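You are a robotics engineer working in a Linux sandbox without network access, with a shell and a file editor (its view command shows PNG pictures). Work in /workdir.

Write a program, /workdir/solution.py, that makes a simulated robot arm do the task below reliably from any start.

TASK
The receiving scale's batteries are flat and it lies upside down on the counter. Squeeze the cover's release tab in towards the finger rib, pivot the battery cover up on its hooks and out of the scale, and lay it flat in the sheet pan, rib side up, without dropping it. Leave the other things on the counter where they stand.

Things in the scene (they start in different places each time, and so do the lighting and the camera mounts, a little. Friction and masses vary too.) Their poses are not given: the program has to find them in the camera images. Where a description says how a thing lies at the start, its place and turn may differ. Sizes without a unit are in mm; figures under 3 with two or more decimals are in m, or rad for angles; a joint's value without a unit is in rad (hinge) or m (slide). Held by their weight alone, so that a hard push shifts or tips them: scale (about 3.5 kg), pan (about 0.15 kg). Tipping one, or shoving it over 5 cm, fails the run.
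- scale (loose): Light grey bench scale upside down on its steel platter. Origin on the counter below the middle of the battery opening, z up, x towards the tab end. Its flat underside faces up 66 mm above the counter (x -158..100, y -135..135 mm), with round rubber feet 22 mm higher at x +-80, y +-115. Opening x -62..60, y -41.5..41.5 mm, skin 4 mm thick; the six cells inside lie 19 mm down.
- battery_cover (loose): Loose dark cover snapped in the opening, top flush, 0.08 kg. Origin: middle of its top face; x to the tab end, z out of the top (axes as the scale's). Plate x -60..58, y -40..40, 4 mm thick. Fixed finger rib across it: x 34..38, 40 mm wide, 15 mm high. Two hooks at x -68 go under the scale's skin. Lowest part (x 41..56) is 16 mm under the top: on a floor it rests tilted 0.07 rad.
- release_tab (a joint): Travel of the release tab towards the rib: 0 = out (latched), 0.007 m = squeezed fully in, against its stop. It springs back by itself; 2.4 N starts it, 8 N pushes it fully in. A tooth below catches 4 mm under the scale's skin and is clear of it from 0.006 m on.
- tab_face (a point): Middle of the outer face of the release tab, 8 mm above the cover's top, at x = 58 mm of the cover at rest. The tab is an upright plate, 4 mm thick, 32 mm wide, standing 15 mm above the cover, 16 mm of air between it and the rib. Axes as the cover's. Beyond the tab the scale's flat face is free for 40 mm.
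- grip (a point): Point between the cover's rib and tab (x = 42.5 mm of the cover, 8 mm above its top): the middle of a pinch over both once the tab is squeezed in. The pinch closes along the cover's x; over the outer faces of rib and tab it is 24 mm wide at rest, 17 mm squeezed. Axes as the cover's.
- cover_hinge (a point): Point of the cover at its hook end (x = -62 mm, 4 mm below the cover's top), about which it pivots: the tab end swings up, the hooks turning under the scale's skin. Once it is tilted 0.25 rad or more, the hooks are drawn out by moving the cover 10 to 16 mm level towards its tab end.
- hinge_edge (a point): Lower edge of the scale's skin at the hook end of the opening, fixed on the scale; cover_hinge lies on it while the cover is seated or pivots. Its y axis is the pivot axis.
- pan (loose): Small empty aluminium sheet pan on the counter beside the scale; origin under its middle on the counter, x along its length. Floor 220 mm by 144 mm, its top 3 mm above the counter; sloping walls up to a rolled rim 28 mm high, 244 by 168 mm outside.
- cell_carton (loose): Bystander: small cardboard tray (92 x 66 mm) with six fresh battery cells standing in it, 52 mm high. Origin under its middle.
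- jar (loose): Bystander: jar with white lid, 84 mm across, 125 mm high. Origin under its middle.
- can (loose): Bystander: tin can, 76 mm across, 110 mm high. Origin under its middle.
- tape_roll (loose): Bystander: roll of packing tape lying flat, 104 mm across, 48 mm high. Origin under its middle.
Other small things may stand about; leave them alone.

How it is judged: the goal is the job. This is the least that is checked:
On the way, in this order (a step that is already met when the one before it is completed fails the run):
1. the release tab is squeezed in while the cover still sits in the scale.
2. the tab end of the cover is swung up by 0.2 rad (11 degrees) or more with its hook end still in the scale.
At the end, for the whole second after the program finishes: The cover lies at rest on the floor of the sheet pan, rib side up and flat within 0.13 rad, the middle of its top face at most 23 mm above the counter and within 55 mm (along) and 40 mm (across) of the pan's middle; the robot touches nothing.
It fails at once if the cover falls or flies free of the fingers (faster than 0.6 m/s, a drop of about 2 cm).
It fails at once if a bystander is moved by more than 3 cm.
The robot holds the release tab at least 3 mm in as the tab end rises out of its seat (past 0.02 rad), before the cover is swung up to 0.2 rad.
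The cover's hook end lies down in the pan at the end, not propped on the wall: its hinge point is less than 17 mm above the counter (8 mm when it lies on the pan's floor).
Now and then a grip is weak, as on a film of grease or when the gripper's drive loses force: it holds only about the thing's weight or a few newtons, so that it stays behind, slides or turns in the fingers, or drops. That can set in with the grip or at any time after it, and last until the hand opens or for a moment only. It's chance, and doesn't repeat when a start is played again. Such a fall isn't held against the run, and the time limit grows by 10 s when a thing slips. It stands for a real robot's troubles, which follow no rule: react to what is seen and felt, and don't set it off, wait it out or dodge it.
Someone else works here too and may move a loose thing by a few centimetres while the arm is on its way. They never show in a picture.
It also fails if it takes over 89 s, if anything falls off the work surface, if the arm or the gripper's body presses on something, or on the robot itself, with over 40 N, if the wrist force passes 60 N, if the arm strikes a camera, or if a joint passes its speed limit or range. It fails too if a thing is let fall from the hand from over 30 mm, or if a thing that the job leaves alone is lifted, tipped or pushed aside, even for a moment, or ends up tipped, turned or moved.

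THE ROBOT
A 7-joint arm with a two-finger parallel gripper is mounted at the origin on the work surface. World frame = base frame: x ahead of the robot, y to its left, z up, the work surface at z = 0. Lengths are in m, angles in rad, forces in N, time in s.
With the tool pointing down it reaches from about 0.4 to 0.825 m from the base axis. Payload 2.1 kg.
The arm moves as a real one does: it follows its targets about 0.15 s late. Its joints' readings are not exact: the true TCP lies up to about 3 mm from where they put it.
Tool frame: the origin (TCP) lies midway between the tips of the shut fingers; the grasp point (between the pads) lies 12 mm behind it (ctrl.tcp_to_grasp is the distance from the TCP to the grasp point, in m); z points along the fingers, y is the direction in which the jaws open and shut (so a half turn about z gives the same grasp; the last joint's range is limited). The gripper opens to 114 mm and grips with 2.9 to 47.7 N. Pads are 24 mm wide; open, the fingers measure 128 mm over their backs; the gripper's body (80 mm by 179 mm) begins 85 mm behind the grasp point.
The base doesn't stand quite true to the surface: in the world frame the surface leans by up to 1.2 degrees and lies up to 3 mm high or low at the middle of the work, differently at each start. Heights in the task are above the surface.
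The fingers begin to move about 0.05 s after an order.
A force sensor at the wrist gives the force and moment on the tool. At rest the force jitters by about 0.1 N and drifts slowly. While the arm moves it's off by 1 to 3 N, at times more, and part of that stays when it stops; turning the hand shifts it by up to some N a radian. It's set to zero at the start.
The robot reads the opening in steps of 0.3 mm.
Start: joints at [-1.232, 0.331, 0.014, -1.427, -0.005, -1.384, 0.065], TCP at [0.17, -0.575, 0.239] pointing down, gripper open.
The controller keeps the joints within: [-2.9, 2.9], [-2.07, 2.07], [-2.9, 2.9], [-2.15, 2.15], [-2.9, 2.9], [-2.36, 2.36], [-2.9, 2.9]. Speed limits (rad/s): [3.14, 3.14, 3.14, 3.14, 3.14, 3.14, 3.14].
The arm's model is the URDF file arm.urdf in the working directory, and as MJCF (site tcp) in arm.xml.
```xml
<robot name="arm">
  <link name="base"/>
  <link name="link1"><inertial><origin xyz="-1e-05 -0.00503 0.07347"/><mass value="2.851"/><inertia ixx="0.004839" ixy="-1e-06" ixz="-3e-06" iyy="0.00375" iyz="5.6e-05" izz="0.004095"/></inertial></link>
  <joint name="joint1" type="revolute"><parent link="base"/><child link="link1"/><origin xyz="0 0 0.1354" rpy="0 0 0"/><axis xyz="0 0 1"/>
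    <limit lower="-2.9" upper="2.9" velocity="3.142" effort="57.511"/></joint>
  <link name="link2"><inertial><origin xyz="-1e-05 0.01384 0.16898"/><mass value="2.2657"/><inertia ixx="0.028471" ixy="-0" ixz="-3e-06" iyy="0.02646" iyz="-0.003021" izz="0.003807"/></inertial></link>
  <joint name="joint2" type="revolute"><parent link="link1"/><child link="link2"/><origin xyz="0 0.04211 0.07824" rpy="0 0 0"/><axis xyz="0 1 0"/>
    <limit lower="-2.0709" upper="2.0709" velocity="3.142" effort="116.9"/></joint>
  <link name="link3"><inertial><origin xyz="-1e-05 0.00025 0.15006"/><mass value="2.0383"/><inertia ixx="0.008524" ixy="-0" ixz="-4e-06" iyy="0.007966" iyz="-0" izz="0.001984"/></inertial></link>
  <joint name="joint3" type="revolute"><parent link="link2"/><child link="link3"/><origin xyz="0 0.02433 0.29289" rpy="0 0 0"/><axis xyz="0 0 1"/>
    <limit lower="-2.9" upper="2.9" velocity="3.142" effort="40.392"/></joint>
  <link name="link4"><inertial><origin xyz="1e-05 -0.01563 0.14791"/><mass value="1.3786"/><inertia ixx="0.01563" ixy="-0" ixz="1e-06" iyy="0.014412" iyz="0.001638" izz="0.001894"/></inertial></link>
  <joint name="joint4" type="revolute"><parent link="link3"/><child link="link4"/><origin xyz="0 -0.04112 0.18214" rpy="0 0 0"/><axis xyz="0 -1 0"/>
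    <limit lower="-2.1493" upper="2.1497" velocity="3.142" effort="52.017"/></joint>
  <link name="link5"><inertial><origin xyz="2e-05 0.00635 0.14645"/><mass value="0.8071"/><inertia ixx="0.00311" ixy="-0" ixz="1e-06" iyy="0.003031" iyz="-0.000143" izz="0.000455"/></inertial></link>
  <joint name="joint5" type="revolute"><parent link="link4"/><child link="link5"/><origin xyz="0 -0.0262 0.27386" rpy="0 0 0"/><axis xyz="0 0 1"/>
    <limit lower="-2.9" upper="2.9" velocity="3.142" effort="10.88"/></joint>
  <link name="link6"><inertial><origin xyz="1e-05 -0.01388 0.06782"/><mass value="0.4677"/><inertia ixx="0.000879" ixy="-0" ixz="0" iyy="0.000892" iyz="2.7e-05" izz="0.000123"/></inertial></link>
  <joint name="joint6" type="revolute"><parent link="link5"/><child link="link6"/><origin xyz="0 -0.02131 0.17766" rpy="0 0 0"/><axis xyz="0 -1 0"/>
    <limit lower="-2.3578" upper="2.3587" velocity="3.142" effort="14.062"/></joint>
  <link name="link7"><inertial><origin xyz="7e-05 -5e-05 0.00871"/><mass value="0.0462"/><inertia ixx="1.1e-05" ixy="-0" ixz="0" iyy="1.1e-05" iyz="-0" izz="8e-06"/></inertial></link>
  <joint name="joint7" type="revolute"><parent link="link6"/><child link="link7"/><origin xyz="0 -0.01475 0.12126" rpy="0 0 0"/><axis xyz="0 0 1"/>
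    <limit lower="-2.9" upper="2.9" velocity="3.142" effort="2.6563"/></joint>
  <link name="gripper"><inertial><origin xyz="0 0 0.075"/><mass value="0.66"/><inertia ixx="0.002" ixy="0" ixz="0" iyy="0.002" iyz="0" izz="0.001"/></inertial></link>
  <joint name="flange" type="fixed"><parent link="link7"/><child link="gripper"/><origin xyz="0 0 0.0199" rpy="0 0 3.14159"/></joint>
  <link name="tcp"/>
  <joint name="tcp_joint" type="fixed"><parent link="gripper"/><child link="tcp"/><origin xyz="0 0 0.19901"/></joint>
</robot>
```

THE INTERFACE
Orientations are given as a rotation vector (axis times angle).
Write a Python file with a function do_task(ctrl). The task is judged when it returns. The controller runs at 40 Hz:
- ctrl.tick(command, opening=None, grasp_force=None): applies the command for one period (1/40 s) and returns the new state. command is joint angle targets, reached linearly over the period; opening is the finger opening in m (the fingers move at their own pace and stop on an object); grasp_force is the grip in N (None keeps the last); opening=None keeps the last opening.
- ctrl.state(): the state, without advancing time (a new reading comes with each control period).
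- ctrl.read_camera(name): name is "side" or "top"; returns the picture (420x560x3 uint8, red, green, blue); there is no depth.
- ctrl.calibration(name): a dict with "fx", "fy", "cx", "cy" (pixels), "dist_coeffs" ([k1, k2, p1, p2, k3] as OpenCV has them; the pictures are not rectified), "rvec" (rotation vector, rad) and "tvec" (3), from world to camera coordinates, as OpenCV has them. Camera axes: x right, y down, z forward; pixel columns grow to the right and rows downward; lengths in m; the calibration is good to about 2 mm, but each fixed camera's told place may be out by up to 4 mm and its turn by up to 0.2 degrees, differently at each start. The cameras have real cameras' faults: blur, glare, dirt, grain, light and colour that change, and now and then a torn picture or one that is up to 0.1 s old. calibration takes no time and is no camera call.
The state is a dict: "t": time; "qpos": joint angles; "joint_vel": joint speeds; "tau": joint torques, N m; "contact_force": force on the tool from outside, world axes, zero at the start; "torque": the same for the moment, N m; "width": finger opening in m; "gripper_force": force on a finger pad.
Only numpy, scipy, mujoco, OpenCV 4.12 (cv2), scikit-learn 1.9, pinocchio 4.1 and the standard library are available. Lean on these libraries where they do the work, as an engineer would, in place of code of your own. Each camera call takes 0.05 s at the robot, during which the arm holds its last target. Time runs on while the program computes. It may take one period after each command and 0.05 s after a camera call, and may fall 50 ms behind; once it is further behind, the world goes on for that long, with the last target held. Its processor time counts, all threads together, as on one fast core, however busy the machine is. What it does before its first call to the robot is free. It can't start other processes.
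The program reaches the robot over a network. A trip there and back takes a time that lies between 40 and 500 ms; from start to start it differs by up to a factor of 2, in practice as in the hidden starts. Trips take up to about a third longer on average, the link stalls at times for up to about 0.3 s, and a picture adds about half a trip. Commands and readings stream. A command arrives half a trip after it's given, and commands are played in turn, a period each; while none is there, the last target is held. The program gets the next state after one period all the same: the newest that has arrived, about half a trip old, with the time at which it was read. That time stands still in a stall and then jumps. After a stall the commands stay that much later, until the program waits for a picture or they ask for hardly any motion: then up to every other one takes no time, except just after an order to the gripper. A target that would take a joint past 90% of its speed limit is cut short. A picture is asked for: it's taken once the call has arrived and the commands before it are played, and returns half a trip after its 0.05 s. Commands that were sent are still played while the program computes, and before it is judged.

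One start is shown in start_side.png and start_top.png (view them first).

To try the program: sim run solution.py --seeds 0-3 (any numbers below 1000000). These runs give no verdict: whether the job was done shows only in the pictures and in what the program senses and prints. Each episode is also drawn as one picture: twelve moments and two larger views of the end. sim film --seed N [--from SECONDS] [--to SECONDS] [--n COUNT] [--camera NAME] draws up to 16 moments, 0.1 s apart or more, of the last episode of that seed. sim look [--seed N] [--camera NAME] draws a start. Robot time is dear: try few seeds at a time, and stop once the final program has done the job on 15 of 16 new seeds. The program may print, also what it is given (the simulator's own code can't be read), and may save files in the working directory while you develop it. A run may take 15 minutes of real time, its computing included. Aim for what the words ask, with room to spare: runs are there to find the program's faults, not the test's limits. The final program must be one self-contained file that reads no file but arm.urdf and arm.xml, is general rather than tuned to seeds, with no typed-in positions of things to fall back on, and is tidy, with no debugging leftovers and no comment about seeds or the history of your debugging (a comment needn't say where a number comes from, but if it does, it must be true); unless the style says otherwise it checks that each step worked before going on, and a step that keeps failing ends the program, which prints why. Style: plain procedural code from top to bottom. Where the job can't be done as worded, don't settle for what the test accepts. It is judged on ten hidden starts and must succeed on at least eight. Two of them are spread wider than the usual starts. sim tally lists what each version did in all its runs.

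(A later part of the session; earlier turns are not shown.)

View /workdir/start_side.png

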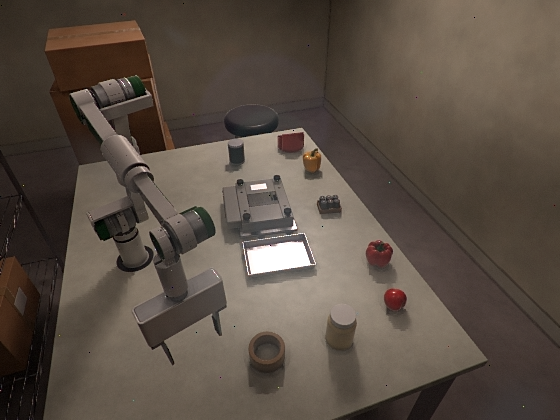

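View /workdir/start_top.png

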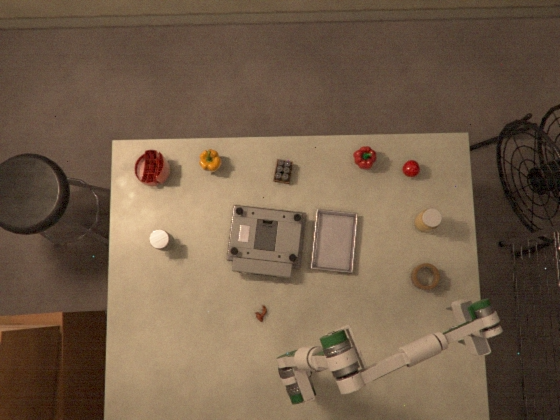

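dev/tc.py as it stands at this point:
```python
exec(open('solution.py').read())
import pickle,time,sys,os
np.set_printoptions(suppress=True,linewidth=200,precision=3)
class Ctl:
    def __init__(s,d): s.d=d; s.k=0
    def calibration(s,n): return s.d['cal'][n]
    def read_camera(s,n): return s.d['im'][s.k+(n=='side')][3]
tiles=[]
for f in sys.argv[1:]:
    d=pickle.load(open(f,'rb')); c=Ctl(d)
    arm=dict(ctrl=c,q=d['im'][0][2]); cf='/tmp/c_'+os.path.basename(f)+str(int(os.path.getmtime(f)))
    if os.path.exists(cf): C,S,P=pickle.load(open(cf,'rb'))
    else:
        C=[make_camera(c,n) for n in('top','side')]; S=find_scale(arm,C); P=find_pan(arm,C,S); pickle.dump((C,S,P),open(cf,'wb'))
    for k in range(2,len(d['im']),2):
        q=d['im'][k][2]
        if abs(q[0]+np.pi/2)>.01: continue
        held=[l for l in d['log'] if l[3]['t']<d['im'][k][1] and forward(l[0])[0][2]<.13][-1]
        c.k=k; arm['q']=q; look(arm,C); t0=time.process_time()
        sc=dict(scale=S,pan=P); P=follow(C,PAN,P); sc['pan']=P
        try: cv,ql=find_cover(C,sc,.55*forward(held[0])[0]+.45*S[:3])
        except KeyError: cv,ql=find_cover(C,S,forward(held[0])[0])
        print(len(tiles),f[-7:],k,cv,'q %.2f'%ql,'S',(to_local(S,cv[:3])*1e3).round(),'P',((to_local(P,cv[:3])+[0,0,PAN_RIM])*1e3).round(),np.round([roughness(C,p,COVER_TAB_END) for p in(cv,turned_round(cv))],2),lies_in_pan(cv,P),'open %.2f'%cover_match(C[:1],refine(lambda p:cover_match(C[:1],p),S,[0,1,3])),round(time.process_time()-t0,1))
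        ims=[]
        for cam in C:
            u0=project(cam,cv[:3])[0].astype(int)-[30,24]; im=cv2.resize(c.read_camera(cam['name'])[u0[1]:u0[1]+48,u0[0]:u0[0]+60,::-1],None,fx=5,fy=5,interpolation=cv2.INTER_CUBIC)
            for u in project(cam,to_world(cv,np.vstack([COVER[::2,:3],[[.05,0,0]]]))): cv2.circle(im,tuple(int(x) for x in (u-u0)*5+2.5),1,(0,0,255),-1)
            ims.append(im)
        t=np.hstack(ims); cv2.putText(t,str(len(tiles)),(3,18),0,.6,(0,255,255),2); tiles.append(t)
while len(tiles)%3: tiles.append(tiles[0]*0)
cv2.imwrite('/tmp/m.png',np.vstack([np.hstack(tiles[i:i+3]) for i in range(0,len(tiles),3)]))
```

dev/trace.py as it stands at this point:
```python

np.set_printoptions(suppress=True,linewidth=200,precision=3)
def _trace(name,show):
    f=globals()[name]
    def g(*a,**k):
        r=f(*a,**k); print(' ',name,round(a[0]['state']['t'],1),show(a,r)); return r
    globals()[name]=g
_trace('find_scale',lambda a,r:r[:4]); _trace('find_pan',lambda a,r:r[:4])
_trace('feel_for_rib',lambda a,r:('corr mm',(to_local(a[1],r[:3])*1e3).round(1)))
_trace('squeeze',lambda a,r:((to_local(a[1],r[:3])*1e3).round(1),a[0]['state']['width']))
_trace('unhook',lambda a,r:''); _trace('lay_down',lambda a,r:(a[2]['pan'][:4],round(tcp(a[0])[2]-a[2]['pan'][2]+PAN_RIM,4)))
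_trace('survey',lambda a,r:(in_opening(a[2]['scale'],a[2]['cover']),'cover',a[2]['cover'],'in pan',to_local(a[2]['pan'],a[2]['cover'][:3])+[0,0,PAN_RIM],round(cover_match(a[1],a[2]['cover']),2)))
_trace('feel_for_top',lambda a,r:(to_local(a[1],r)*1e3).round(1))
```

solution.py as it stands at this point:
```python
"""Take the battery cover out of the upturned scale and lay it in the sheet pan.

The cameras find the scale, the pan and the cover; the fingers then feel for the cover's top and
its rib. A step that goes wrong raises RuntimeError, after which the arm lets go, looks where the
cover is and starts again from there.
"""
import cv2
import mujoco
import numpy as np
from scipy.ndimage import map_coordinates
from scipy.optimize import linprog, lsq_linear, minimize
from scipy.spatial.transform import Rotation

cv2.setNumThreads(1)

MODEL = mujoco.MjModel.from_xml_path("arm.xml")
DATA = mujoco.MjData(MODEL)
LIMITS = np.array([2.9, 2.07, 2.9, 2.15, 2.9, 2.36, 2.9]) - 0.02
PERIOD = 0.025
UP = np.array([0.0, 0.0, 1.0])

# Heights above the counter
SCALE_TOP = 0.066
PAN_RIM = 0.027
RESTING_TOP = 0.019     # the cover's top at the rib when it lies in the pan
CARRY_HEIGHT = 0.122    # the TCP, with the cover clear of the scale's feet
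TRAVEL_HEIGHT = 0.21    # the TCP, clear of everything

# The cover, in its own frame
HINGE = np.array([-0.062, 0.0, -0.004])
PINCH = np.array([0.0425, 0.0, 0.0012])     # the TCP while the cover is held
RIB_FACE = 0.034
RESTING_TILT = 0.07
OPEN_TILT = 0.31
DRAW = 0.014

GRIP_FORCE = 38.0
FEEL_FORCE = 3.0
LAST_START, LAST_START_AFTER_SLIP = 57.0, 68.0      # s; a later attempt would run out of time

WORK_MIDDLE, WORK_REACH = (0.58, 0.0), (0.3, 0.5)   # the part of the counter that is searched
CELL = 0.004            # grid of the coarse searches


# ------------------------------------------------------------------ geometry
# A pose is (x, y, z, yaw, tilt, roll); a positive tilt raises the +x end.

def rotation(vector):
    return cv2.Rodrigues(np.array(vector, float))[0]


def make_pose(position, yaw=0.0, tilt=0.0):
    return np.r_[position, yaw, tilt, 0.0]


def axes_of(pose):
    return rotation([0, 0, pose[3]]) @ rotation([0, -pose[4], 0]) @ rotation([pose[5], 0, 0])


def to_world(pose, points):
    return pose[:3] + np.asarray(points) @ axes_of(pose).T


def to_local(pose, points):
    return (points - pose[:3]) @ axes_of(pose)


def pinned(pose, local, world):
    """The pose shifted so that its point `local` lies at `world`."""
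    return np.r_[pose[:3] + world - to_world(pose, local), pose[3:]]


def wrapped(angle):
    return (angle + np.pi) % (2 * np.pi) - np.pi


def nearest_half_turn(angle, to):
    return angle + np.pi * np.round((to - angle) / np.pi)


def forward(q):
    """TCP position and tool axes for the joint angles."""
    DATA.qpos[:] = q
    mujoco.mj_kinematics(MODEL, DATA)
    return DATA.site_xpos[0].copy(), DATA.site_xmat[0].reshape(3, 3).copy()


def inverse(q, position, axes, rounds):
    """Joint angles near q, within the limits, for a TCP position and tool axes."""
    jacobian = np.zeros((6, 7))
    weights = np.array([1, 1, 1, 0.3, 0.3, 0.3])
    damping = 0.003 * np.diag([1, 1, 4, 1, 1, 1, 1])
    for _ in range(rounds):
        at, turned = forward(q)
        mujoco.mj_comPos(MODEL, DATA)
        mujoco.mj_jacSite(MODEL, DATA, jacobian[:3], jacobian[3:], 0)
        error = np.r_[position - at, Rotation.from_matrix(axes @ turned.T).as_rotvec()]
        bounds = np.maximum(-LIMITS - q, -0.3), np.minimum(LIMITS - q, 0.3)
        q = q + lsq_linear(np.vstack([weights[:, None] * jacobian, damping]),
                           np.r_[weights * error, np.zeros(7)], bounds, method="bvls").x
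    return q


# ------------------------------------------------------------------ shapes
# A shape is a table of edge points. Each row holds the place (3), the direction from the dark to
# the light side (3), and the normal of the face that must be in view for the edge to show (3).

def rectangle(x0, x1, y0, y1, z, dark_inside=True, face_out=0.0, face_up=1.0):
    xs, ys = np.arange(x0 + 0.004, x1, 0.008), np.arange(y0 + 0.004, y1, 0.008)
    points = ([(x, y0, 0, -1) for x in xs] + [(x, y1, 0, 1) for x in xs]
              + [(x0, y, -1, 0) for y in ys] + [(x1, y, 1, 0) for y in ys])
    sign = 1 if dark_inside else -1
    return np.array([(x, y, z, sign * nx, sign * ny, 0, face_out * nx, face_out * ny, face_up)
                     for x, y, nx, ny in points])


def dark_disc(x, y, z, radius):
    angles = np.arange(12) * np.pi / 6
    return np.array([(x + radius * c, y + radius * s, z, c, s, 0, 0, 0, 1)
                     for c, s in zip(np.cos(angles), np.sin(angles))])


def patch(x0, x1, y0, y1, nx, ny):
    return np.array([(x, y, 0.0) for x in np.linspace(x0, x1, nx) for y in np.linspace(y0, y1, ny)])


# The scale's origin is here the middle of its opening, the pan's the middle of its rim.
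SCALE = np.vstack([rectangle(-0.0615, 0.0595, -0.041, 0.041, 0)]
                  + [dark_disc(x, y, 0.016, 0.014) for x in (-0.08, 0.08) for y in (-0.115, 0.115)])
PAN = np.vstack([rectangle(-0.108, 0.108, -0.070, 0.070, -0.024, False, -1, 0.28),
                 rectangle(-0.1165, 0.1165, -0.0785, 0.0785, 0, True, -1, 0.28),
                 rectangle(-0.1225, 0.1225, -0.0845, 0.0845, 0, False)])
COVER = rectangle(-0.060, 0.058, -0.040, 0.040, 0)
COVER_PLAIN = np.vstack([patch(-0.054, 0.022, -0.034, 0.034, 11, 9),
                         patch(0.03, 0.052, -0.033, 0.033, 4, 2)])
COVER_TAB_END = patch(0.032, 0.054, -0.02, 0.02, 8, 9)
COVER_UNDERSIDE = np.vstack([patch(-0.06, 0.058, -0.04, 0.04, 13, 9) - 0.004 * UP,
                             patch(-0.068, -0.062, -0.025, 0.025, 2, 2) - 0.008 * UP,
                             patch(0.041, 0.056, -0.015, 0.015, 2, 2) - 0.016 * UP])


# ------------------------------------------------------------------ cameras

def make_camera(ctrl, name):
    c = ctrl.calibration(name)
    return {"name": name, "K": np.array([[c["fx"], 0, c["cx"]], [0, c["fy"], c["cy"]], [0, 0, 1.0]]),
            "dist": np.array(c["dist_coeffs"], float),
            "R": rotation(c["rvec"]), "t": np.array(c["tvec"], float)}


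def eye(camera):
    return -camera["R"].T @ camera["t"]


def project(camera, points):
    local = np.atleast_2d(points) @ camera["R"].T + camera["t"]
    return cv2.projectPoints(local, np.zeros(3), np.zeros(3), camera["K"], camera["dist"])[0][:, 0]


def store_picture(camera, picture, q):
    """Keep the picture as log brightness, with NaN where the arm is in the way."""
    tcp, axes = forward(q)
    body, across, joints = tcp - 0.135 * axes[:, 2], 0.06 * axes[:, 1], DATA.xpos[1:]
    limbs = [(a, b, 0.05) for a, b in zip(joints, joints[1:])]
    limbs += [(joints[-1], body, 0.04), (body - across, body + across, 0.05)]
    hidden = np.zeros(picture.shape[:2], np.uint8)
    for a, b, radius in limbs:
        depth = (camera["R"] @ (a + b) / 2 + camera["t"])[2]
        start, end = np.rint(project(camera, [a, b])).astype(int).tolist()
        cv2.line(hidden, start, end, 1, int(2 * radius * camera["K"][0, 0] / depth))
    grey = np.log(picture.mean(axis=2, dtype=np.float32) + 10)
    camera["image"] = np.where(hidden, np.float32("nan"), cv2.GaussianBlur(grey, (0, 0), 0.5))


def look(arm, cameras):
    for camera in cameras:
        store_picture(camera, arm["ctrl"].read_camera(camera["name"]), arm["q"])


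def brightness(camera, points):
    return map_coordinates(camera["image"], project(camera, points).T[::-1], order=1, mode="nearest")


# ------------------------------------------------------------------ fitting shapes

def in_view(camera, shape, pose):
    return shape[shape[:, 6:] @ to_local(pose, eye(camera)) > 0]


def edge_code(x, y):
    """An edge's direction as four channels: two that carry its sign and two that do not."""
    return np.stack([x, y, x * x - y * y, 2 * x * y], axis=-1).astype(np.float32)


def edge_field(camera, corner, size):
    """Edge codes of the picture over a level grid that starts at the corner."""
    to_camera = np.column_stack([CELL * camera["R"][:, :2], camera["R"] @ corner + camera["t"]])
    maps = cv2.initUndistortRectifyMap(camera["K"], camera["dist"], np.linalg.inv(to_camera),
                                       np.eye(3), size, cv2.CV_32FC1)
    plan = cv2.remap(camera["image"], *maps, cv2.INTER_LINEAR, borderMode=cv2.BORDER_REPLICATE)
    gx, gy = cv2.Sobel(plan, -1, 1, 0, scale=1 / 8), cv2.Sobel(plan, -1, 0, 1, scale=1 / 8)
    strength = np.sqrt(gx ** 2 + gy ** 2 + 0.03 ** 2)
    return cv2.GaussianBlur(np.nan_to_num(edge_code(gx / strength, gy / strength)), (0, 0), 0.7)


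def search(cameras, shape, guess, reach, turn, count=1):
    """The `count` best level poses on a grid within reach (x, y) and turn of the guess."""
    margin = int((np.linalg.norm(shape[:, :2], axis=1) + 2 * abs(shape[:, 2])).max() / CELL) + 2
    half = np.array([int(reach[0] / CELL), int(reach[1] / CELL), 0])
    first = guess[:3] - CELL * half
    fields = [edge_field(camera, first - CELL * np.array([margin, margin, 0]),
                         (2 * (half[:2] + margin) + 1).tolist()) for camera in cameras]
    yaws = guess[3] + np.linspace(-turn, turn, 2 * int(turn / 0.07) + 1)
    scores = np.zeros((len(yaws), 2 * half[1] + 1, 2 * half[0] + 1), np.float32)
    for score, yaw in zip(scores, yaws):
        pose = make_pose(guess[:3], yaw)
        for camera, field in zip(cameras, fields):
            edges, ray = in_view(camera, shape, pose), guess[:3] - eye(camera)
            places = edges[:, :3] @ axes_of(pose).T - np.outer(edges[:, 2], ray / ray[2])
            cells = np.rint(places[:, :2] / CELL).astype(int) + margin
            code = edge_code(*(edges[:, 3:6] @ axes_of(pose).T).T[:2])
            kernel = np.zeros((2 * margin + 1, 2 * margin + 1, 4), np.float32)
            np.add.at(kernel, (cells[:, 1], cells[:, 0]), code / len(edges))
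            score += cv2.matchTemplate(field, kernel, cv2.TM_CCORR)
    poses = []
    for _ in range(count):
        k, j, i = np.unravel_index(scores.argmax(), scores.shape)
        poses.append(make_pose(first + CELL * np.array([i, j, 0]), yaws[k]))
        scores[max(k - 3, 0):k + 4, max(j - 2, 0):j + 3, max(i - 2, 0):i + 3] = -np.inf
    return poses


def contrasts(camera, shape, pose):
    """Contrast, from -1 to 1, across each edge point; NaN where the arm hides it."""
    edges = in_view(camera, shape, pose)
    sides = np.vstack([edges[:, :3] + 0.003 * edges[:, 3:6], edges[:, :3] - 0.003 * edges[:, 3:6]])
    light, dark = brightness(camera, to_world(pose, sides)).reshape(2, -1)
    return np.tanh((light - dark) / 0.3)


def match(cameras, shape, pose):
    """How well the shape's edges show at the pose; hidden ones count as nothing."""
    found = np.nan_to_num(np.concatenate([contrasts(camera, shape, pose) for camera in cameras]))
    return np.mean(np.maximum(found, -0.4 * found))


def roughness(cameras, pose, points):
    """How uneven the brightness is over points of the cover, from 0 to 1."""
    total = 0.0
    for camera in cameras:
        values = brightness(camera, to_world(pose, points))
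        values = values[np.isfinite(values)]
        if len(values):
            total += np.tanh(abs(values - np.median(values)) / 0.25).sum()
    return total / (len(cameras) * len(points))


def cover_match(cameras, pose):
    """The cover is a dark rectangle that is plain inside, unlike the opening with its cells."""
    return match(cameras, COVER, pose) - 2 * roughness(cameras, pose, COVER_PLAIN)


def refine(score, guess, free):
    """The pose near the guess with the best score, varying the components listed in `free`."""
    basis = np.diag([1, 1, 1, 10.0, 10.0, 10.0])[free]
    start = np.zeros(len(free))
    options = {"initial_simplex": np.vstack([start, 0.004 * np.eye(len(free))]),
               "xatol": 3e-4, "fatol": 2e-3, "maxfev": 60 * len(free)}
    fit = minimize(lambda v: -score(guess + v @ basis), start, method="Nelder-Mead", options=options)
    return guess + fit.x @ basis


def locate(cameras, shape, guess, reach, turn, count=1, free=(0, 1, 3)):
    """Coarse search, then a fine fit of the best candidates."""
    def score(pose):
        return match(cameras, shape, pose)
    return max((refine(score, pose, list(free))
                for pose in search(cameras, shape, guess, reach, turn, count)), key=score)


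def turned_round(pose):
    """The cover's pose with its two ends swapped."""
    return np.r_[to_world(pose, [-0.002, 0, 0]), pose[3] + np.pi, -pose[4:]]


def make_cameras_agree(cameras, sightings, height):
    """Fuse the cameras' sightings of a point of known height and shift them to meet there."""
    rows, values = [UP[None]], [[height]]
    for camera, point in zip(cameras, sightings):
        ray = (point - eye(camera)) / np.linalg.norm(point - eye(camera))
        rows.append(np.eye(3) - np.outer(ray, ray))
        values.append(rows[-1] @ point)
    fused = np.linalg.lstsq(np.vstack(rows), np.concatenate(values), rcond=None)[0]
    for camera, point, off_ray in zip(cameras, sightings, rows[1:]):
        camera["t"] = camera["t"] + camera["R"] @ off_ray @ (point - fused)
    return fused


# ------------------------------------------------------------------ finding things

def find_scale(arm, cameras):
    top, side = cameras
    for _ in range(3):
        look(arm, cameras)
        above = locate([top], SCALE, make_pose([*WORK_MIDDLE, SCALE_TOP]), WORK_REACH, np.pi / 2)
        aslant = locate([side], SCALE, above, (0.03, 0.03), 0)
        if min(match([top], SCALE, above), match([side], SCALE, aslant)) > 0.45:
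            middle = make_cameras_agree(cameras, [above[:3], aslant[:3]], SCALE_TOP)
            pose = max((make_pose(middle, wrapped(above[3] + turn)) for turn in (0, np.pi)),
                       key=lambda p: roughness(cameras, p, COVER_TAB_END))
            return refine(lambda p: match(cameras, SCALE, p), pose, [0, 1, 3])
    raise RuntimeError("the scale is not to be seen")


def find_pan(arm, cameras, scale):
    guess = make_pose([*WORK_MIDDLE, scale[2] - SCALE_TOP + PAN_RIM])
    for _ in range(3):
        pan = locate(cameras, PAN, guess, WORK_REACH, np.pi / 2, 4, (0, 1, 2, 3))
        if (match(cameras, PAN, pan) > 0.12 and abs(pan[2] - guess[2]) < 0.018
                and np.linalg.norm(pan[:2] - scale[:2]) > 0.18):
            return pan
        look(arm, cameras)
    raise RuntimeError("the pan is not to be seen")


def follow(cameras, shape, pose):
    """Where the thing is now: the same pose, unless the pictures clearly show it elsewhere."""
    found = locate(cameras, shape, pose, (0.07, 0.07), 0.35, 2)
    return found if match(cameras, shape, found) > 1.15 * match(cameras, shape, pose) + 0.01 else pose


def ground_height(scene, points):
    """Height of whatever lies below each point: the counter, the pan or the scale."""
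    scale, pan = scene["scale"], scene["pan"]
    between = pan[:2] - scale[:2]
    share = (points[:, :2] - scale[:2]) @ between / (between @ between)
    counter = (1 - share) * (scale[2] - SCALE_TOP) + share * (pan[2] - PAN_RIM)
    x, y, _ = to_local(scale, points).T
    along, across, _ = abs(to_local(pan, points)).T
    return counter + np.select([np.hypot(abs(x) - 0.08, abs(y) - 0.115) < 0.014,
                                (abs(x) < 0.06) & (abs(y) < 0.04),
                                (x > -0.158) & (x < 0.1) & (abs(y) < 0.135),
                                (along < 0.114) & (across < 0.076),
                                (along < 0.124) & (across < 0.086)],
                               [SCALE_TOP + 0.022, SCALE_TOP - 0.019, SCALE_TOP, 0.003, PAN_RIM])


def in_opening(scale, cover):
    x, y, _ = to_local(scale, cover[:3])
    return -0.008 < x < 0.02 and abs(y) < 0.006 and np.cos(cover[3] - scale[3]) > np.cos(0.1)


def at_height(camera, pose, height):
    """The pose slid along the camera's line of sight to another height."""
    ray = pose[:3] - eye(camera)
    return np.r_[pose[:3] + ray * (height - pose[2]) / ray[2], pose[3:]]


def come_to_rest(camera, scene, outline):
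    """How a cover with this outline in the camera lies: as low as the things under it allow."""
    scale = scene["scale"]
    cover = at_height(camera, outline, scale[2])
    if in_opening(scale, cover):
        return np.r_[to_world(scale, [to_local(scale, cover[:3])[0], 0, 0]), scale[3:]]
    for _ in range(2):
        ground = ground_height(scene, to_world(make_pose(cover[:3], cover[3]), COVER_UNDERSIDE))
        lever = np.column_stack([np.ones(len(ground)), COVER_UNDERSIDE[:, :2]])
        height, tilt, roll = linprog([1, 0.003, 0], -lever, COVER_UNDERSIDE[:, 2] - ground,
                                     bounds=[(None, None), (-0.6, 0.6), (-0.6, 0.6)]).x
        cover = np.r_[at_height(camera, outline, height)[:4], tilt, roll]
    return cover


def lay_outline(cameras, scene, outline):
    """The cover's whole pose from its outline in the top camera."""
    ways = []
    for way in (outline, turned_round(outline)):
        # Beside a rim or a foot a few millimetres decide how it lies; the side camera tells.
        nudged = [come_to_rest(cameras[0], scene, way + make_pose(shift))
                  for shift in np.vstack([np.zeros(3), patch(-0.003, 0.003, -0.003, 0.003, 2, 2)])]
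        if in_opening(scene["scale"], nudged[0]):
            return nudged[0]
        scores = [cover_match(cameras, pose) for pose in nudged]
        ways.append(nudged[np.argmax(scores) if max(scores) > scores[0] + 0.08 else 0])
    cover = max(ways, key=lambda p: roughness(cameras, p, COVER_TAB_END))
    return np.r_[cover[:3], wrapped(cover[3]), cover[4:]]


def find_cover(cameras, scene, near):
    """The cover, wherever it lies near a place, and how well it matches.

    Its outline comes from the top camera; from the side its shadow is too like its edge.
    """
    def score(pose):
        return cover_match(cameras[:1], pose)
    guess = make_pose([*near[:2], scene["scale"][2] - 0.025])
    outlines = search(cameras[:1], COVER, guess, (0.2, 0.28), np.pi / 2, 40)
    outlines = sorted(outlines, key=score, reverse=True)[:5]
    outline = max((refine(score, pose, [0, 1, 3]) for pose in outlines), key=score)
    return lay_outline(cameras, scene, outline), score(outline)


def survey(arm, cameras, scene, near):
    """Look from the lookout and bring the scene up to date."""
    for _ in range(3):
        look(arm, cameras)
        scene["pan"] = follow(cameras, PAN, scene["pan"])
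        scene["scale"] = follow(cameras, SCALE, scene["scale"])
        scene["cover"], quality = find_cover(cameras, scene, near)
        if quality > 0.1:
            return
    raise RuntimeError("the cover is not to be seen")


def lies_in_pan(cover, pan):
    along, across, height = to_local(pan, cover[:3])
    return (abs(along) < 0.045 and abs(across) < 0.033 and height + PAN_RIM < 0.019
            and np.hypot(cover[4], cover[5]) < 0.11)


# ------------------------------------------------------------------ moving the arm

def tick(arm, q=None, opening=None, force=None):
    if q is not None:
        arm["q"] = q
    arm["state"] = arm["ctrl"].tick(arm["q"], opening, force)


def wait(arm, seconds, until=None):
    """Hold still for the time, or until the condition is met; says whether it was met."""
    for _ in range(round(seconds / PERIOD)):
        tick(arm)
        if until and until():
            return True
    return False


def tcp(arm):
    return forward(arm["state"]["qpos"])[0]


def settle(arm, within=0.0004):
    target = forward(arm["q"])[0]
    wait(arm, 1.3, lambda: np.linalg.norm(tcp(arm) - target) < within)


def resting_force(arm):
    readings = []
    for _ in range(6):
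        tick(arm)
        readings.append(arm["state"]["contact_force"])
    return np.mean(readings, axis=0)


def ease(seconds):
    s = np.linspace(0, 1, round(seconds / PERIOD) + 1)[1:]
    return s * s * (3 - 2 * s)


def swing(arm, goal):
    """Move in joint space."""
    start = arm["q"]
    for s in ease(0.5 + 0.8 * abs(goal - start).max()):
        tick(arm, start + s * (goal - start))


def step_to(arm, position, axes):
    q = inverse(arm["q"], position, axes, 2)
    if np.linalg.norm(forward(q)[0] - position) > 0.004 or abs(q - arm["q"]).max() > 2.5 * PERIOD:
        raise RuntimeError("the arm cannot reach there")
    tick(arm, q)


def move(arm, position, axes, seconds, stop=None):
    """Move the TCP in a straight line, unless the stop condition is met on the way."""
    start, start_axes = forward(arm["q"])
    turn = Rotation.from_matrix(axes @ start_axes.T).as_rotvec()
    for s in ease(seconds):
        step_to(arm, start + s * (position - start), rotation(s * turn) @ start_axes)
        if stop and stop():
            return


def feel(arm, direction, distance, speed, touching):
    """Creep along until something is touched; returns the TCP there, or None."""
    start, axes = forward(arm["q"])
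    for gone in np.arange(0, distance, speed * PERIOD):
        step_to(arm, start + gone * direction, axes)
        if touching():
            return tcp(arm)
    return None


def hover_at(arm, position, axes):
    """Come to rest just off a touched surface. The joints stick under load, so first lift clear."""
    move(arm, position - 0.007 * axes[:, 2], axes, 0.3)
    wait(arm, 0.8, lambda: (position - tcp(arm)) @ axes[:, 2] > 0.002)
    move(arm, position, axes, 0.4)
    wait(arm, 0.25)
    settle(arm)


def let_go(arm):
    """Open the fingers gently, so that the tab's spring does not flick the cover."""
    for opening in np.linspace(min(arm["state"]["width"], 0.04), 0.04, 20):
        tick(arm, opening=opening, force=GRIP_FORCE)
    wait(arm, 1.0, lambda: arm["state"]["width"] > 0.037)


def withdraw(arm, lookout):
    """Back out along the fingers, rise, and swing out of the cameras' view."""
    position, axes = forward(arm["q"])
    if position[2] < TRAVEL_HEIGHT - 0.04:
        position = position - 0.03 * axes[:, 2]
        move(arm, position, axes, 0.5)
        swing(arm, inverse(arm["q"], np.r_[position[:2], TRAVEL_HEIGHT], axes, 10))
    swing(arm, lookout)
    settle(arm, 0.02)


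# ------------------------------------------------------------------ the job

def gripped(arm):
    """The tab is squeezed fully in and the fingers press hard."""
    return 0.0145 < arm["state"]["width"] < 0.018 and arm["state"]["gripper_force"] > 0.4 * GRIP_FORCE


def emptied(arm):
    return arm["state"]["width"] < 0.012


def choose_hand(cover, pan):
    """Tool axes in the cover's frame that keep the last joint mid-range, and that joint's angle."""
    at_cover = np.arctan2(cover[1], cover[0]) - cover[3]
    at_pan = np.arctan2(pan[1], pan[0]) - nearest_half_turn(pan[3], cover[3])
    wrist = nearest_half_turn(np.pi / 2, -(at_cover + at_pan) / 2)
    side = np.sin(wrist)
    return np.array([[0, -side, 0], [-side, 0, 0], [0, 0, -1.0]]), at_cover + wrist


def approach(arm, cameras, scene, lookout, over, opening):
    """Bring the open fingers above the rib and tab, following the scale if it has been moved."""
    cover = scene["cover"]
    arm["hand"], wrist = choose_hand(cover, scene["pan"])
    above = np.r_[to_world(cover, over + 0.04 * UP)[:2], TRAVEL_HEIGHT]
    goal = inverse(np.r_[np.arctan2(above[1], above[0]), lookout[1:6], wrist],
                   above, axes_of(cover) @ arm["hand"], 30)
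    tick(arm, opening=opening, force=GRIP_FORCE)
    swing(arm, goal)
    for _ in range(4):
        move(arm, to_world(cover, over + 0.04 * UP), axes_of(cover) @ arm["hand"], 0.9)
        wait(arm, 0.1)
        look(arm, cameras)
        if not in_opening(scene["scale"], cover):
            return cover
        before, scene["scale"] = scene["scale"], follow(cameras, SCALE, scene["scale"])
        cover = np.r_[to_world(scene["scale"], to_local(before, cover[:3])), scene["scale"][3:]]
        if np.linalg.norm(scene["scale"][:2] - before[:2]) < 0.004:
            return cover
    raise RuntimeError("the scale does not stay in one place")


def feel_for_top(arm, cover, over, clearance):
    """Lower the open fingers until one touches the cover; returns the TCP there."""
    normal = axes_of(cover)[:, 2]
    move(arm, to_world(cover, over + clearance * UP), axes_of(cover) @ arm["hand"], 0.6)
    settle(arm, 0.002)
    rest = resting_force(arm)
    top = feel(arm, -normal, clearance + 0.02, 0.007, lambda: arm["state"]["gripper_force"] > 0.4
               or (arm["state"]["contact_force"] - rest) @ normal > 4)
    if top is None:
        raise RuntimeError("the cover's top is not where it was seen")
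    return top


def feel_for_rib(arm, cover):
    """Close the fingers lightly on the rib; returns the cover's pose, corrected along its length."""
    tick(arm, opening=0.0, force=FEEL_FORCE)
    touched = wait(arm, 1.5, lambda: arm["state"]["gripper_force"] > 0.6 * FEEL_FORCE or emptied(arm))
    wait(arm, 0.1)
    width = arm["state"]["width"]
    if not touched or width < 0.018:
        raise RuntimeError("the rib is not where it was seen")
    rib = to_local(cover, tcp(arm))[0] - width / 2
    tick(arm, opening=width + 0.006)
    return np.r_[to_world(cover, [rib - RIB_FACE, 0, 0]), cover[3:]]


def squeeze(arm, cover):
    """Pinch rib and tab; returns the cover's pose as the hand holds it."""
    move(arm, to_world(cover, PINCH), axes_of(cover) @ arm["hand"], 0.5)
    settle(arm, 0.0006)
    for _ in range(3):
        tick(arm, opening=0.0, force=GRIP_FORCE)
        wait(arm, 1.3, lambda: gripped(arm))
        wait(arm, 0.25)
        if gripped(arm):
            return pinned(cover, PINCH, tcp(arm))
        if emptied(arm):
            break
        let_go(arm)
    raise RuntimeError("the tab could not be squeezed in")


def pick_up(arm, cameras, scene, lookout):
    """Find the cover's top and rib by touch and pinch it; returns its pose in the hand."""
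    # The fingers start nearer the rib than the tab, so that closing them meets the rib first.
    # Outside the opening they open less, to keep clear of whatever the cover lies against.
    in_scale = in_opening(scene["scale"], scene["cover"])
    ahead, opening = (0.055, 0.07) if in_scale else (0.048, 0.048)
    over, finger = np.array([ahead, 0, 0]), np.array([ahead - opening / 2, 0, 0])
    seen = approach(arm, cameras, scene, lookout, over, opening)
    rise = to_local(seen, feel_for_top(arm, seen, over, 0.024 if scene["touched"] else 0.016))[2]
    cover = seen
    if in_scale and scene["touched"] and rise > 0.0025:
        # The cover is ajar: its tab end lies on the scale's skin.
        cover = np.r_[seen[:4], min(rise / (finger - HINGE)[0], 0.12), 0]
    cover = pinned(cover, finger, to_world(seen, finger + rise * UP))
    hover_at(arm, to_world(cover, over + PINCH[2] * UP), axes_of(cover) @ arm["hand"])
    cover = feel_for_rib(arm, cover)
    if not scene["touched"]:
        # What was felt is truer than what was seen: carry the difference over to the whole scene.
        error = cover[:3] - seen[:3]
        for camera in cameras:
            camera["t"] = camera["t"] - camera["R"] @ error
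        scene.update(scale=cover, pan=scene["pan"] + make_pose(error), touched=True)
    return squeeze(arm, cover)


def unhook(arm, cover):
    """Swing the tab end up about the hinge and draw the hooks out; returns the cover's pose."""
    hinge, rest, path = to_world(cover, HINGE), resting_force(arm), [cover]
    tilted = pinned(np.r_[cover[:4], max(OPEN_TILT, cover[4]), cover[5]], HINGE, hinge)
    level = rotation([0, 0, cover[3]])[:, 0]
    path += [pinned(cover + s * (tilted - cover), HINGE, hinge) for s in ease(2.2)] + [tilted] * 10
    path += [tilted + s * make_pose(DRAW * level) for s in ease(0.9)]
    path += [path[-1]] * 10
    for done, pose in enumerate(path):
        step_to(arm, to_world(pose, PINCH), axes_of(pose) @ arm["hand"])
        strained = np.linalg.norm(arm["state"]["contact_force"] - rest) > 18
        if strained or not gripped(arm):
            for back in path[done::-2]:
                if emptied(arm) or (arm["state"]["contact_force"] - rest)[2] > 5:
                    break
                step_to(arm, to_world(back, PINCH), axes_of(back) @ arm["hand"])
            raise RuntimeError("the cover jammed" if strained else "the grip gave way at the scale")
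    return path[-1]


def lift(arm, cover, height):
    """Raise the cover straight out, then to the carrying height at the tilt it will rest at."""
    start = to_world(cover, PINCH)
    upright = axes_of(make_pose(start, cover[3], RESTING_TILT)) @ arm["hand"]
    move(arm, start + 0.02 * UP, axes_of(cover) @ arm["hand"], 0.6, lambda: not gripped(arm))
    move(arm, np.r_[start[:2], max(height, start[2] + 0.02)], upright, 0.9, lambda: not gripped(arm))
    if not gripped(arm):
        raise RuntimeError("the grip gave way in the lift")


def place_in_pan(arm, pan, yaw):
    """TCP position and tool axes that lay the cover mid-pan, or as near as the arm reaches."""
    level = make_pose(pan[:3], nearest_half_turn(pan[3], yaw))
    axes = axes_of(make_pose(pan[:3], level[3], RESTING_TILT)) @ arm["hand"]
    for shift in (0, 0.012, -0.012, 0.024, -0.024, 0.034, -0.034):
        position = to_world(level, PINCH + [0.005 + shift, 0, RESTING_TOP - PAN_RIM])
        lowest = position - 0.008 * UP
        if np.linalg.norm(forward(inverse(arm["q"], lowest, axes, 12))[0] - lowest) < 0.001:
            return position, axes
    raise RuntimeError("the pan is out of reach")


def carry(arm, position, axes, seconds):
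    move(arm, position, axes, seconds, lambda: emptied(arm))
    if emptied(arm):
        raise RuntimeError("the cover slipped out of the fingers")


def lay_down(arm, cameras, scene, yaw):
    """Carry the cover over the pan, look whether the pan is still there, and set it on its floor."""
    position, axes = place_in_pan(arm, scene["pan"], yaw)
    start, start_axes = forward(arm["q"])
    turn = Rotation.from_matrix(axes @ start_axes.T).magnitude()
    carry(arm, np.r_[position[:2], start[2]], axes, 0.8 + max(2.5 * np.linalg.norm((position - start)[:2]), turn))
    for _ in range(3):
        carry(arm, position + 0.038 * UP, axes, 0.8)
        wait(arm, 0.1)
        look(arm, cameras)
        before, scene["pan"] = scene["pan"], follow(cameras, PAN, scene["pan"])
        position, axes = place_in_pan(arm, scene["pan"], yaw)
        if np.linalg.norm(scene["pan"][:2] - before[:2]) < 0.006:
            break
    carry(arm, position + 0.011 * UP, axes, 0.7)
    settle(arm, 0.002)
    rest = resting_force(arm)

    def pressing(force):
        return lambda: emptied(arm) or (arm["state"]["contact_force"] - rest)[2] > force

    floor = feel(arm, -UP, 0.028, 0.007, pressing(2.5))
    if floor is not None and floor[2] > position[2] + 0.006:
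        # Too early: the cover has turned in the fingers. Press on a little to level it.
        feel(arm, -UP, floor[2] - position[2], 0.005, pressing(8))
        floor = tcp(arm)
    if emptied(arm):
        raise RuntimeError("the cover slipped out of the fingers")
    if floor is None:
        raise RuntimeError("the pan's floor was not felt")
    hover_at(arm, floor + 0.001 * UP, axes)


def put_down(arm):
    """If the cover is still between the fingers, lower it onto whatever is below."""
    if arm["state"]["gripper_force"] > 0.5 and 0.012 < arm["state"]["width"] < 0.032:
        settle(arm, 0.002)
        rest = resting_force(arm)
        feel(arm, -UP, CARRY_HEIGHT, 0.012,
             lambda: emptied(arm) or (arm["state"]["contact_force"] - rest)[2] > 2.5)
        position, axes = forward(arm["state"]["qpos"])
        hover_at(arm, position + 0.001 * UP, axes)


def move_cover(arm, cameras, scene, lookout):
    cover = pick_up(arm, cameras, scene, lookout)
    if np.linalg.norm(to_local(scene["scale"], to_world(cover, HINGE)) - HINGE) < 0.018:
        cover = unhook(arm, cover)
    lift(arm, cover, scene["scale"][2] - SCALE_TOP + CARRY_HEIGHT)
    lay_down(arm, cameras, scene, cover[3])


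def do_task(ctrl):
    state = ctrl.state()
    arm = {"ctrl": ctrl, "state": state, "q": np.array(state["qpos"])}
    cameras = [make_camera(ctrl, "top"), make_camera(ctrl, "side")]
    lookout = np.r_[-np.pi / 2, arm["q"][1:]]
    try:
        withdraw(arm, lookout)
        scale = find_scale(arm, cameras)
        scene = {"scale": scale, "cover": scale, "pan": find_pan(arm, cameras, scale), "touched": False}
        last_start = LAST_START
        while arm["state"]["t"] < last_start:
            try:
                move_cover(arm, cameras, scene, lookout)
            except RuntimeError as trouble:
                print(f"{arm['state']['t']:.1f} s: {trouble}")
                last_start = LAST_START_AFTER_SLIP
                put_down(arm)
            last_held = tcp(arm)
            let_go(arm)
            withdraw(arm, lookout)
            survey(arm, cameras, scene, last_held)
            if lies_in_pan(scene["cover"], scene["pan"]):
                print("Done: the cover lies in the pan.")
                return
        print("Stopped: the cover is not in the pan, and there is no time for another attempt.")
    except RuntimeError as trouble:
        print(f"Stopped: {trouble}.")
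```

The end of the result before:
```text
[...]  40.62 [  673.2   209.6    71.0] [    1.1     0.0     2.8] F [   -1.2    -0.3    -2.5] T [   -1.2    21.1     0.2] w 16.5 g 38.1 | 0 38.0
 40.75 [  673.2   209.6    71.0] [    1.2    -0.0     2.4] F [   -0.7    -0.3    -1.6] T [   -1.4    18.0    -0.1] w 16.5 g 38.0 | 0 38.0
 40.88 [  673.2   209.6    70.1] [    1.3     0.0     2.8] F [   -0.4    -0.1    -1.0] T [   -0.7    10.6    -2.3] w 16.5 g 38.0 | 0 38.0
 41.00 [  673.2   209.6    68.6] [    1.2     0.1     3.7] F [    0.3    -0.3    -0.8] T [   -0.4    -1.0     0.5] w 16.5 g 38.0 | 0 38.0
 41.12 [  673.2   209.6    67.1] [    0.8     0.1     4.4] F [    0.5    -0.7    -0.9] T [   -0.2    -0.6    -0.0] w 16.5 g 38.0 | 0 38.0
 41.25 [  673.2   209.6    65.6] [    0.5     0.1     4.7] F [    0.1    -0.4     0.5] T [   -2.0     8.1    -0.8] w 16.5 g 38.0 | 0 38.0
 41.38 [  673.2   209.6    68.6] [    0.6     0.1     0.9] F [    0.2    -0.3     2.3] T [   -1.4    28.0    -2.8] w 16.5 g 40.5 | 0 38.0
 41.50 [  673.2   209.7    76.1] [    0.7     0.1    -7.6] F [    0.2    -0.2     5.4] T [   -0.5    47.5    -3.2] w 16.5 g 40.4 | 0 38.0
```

```bash
cd /workdir; python - <<'E'
s=open('solution.py').read()
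def rep(a,b):
    global s
    assert s.count(a)==1,a
    s=s.replace(a,b)
def repf(start,end,b):
    global s
    i=s.index(start); j=s.index(end,i); s=s[:i]+b+s[j:]
rep("RIB_FACE = 0.034\n","RIB_FACE = 0.034\nPLAY = 0.002            # a push on the rib slides the seated cover this far\n")
rep("[rib - RIB_FACE, 0, 0]","[rib - RIB_FACE - PLAY, 0, 0]")
rep("DRAW = 0.014","DRAW = 0.015")
rep('''        return np.r_[to_world(scale, [to_local(scale, cover[:3])[0], 0, 0]), scale[3:]]
''','''        drawn = to_local(scale, cover[:3])[0]
        return np.r_[to_world(scale, [drawn if drawn > 0.005 else 0, 0, 0]), scale[3:]]
''')
rep('''    outlines = sorted(outlines, key=score, reverse=True)[:5]
''','''    if roughness(cameras, scene["scale"], COVER_MIDDLE) > 0.45:
        # The cells show, so a dark rectangle there is the empty opening.
        outlines = [pose for pose in outlines if np.linalg.norm(
            at_height(cameras[0], pose, scene["scale"][2])[:3] - scene["scale"][:3]) > 0.016] or outlines
    outlines = sorted(outlines, key=score, reverse=True)[:5]
''')
rep("COVER_TAB_END = ","COVER_MIDDLE = patch(-0.035, 0.025, -0.026, 0.026, 9, 9)\nCOVER_TAB_END = ")
repf("def pick_up(","def lift(",'''def pinch_latched(arm, cameras, scene, lookout):
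    """The first grip: find the cover's top and rib by touch. Returns its pose in the hand."""
    # The fingers start nearer the rib than the tab, so that closing them meets the rib first.
    over = np.array([0.055, 0, 0])
    seen = approach(arm, cameras, scene, lookout, over, 0.07)
    cover = pinned(seen, np.zeros(3), seen[:3] + feel_for_top(arm, seen, over, 0.016) * UP)
    hover_at(arm, to_world(cover, over + PINCH[2] * UP), axes_of(cover) @ arm["hand"])
    cover = feel_for_rib(arm, cover)
    # What was felt is truer than what was seen: carry the difference over to the whole scene.
    error = cover[:3] - seen[:3]
    for camera in cameras:
        camera["t"] = camera["t"] - camera["R"] @ error
    scene.update(scale=cover, pan=scene["pan"] + make_pose(error), touched=True)
    move(arm, to_world(cover, PINCH), axes_of(cover) @ arm["hand"], 0.5)
    settle(arm, 0.0006)
    return squeeze(arm, cover)


def pinch_again(arm, cameras, scene, lookout):
    """A later grip, on a cover that may lie loose and would slide if its rib were pushed."""
    over, finger = PINCH * [1, 1, 0], np.array([PINCH[0] - 0.026, 0, 0])
    seen = cover = approach(arm, cameras, scene, lookout, over, 0.052)
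    rise = feel_for_top(arm, seen, over, 0.024)
    if in_opening(scene["scale"], seen) and rise > 0.0025:
        # The cover is ajar: its tab end lies on the scale's skin.
        cover = np.r_[seen[:4], min(rise / (finger - HINGE)[0], 0.12), 0]
    cover = pinned(cover, finger, to_world(seen, finger + rise * UP))
    hover_at(arm, to_world(cover, PINCH), axes_of(cover) @ arm["hand"])
    return squeeze(arm, cover)


def tilted_to(cover, tilt):
    return pinned(np.r_[cover[:4], tilt, cover[5]], HINGE, to_world(cover, HINGE))


def unhook(arm, cover):
    """Swing the tab end up about the hinge and draw the hooks out; returns the cover's pose."""
    def hold_at(pose):
        step_to(arm, to_world(pose, PINCH), axes_of(pose) @ arm["hand"])
        return arm["state"]["contact_force"] - rest

    rest = resting_force(arm)
    path = [tilted_to(cover, cover[4] + s * (OPEN_TILT - cover[4])) for s in ease(2.2)]
    path += [path[-1]] * 10
    path += [path[-1] + s * make_pose(DRAW * rotation([0, 0, cover[3]])[:, 0]) for s in ease(0.9)]
    path += [path[-1]] * 10
    for pose in path:
        strained = np.linalg.norm(hold_at(pose)) > 12
        if strained or not gripped(arm):
            # Swing the tab end gently back down, so that the cover can be let go.
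            for tilt in np.arange(pose[4], cover[4], -0.1 * PERIOD):
                if emptied(arm) or hold_at(tilted_to(pose, tilt))[2] > 3:
                    break
            raise RuntimeError("the cover jammed" if strained else "the grip gave way at the scale")
    return path[-1]


''')
rep('''returns the TCP there."""
    normal''','''returns how much higher it is than seen."""
    normal''')
rep('''seen")
    return top
''','''seen")
    return to_local(cover, top)[2]
''')
rep('''    move(arm, to_world(cover, PINCH), axes_of(cover) @ arm["hand"], 0.5)
    settle(arm, 0.0006)
    for _ in range(3):''','''    for _ in range(3):''')
rep("    cover = pinned(seen, np.zeros(3), seen[:3] + feel_for_top(arm, seen, over, 0.016) * UP)","    cover = seen + make_pose(feel_for_top(arm, seen, over, 0.016) * UP)")
rep("    cover = pick_up(arm, cameras, scene, lookout)\n","    pinch = pinch_again if scene[\"touched\"] else pinch_latched\n    cover = pinch(arm, cameras, scene, lookout)\n")
rep('''            let_go(arm)
            withdraw''','''            if not emptied(arm):
                let_go(arm)
            withdraw''')
rep('''    for opening in np.linspace(min(arm["state"]["width"], 0.04), 0.04, 20):''','''    for opening in np.linspace(arm["state"]["width"], max(arm["state"]["width"], 0.04), 20):''')
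open('solution.py','w').write(s)
s=open('dev/tc.py').read()
s=s.replace("'open %.2f'%cover_match(C[:1],refine(lambda p:cover_match(C[:1],p),S,[0,1,3]))","'open %.2f'%roughness(C,S,COVER_MIDDLE)").replace("P=follow(C,PAN,P);","P=follow(C,PAN,P); S=sc['scale']=follow(C,SCALE,S);")
open('dev/tc.py','w').write(s)
s=open('dev/trace.py').read()
s=s.replace("(to_local(a[1],r)*1e3).round(1))\n","round(r*1e3,1))\n")
open('dev/trace.py','w').write(s)
E
python dev/tc.py data/keep/*.pkl;  python dev/tc.py data/keep/r11.pkl >/dev/null
```

View /tmp/m.png

```text
0 /r0.pkl 6 [0.578 0.215 0.02  0.109 0.075 0.011] q 0.31 S [-249.  440.  -44.] P [ 4. -7. 16.] [0.32 0.06] True open 0.62 0.9
1 /r1.pkl 6 [ 0.411 -0.171  0.012 -0.027  0.073  0.   ] q 0.53 S [-352. -283.  -50.] P [-1.  0. 16.] [0.61 0.07] True open 0.69 0.7
2 r10.pkl 4 [ 0.526 -0.339  0.067 -0.426  0.     0.   ] q 0.36 S [15. -0.  0.] P [  -3. -510.   61.] [0.65 0.07] False open 0.05 0.6
3 r10.pkl 10 [0.467 0.162 0.022 0.136 0.074 0.01 ] q 0.41 S [-246.  432.  -45.] P [ 3. -5. 16.] [0.47 0.06] True open 0.59 0.6
4 r11.pkl 4 [ 0.463 -0.31   0.067 -0.564  0.     0.   ] q 0.22 S [0. 0. 0.] P [ 155. -651.   69.] [0.62 0.53] False open 0.40 0.7
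5 r11.pkl 8 [ 0.388 -0.592  0.015  1.541  0.068 -0.001] q -0.11 S [  87. -279.  -52.] P [ 122. -941.   18.] [0.22 0.19] False open 0.45 0.6
6 r11.pkl 12 [ 0.463 -0.31   0.067 -0.564  0.     0.   ] q 0.21 S [0. 0. 0.] P [ 155. -651.   69.] [0.62 0.53] False open 0.42 0.5
7 r11.pkl 16 [ 0.463 -0.31   0.067 -0.564  0.     0.   ] q 0.17 S [0. 0. 0.] P [ 155. -651.   69.] [0.6  0.53] False open 0.42 0.7
8 r12.pkl 4 [ 0.574  0.087  0.066 -0.379  0.     0.   ] q 0.39 S [ 7. -0.  0.] P [128. 266.  68.] [0.58 0.06] False open 0.07 0.8
9 r12.pkl 10 [ 0.412 -0.155  0.014 -0.13   0.077  0.007] q 0.58 S [ -53. -285.  -52.] P [ 4.  3. 16.] [0.49 0.07] True open 0.64 0.8
10 /r3.pkl 8 [ 0.529 -0.178  0.014 -0.134  0.074 -0.001] q 0.40 S [  76. -432.  -50.] P [ 4.  1. 16.] [0.54 0.07] True open 0.67 0.8
11 /r4.pkl 6 [ 0.598  0.136  0.015 -0.13   0.074 -0.004] q 0.50 S [-173.  393.  -52.] P [ 3. -2. 16.] [0.55 0.09] True open 0.57 0.8
12 /r5.pkl 4 [ 0.463  0.288  0.068 -0.258  0.     0.   ] q 0.44 S [0. 0. 0.] P [-122.  394.   76.] [0.57 0.04] False open 0.07 0.7
13 /r5.pkl 10 [ 0.518 -0.126  0.009 -0.186  0.067  0.022] q 0.35 S [ 159. -386.  -60.] P [ 8. -3. 16.] [0.43 0.06] True open 0.64 0.8
14 /r6.pkl 4 [ 0.544 -0.13   0.068 -0.148  0.     0.   ] q 0.25 S [7. 0. 0.] P [ -99. -340.   70.] [0.63 0.12] False open 0.11 0.8
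15 /r6.pkl 10 [ 0.669  0.201  0.015 -0.049  0.07  -0.01 ] q 0.42 S [ 82. 345. -54.] P [ 2. -1. 16.] [0.51 0.08] True open 0.60 0.8
16 /r6.pkl 14 [ 0.668  0.201  0.015 -0.025  0.07  -0.01 ] q 0.39 S [ 81. 345. -54.] P [ 1. -1. 16.] [0.52 0.09] True open 0.61 0.9
17 /r7.pkl 6 [ 0.419 -0.112  0.01   0.147  0.086  0.021] q 0.60 S [ -24. -322.  -58.] P [ 2. -2. 16.] [0.52 0.09] True open 0.62 0.9
18 /r8.pkl 4 [0.467 0.216 0.016 0.004 0.036 0.333] q 0.44 S [ 91. 337. -48.] P [  19. -120.   20.] [0.46 0.09] False open 0.52 0.7
19 /r8.pkl 10 [ 0.458  0.335  0.012 -0.063  0.074 -0.005] q 0.42 S [123. 451. -52.] P [ 4. -2. 16.] [0.47 0.07] True open 0.52 0.8
20 /r8.pkl 16 [ 0.457  0.337  0.012 -0.055  0.074 -0.005] q 0.42 S [122. 454. -52.] P [ 2. -0. 16.] [0.41 0.09] True open 0.52 0.7
21 /r9.pkl 4 [0.624 0.193 0.066 0.322 0.    0.   ] q 0.47 S [0. 0. 0.] P [202. 294.  66.] [0.52 0.06] False open 0.07 0.8
22 /r9.pkl 8 [0.631 0.195 0.066 0.33  0.    0.   ] q 0.45 S [0. 0. 0.] P [209. 294.  66.] [0.53 0.05] False open 0.07 0.8
23 /r9.pkl 12 [0.631 0.195 0.066 0.33  0.    0.   ] q 0.46 S [0. 0. 0.] P [209. 294.  66.] [0.52 0.07] False open 0.08 0.8
```

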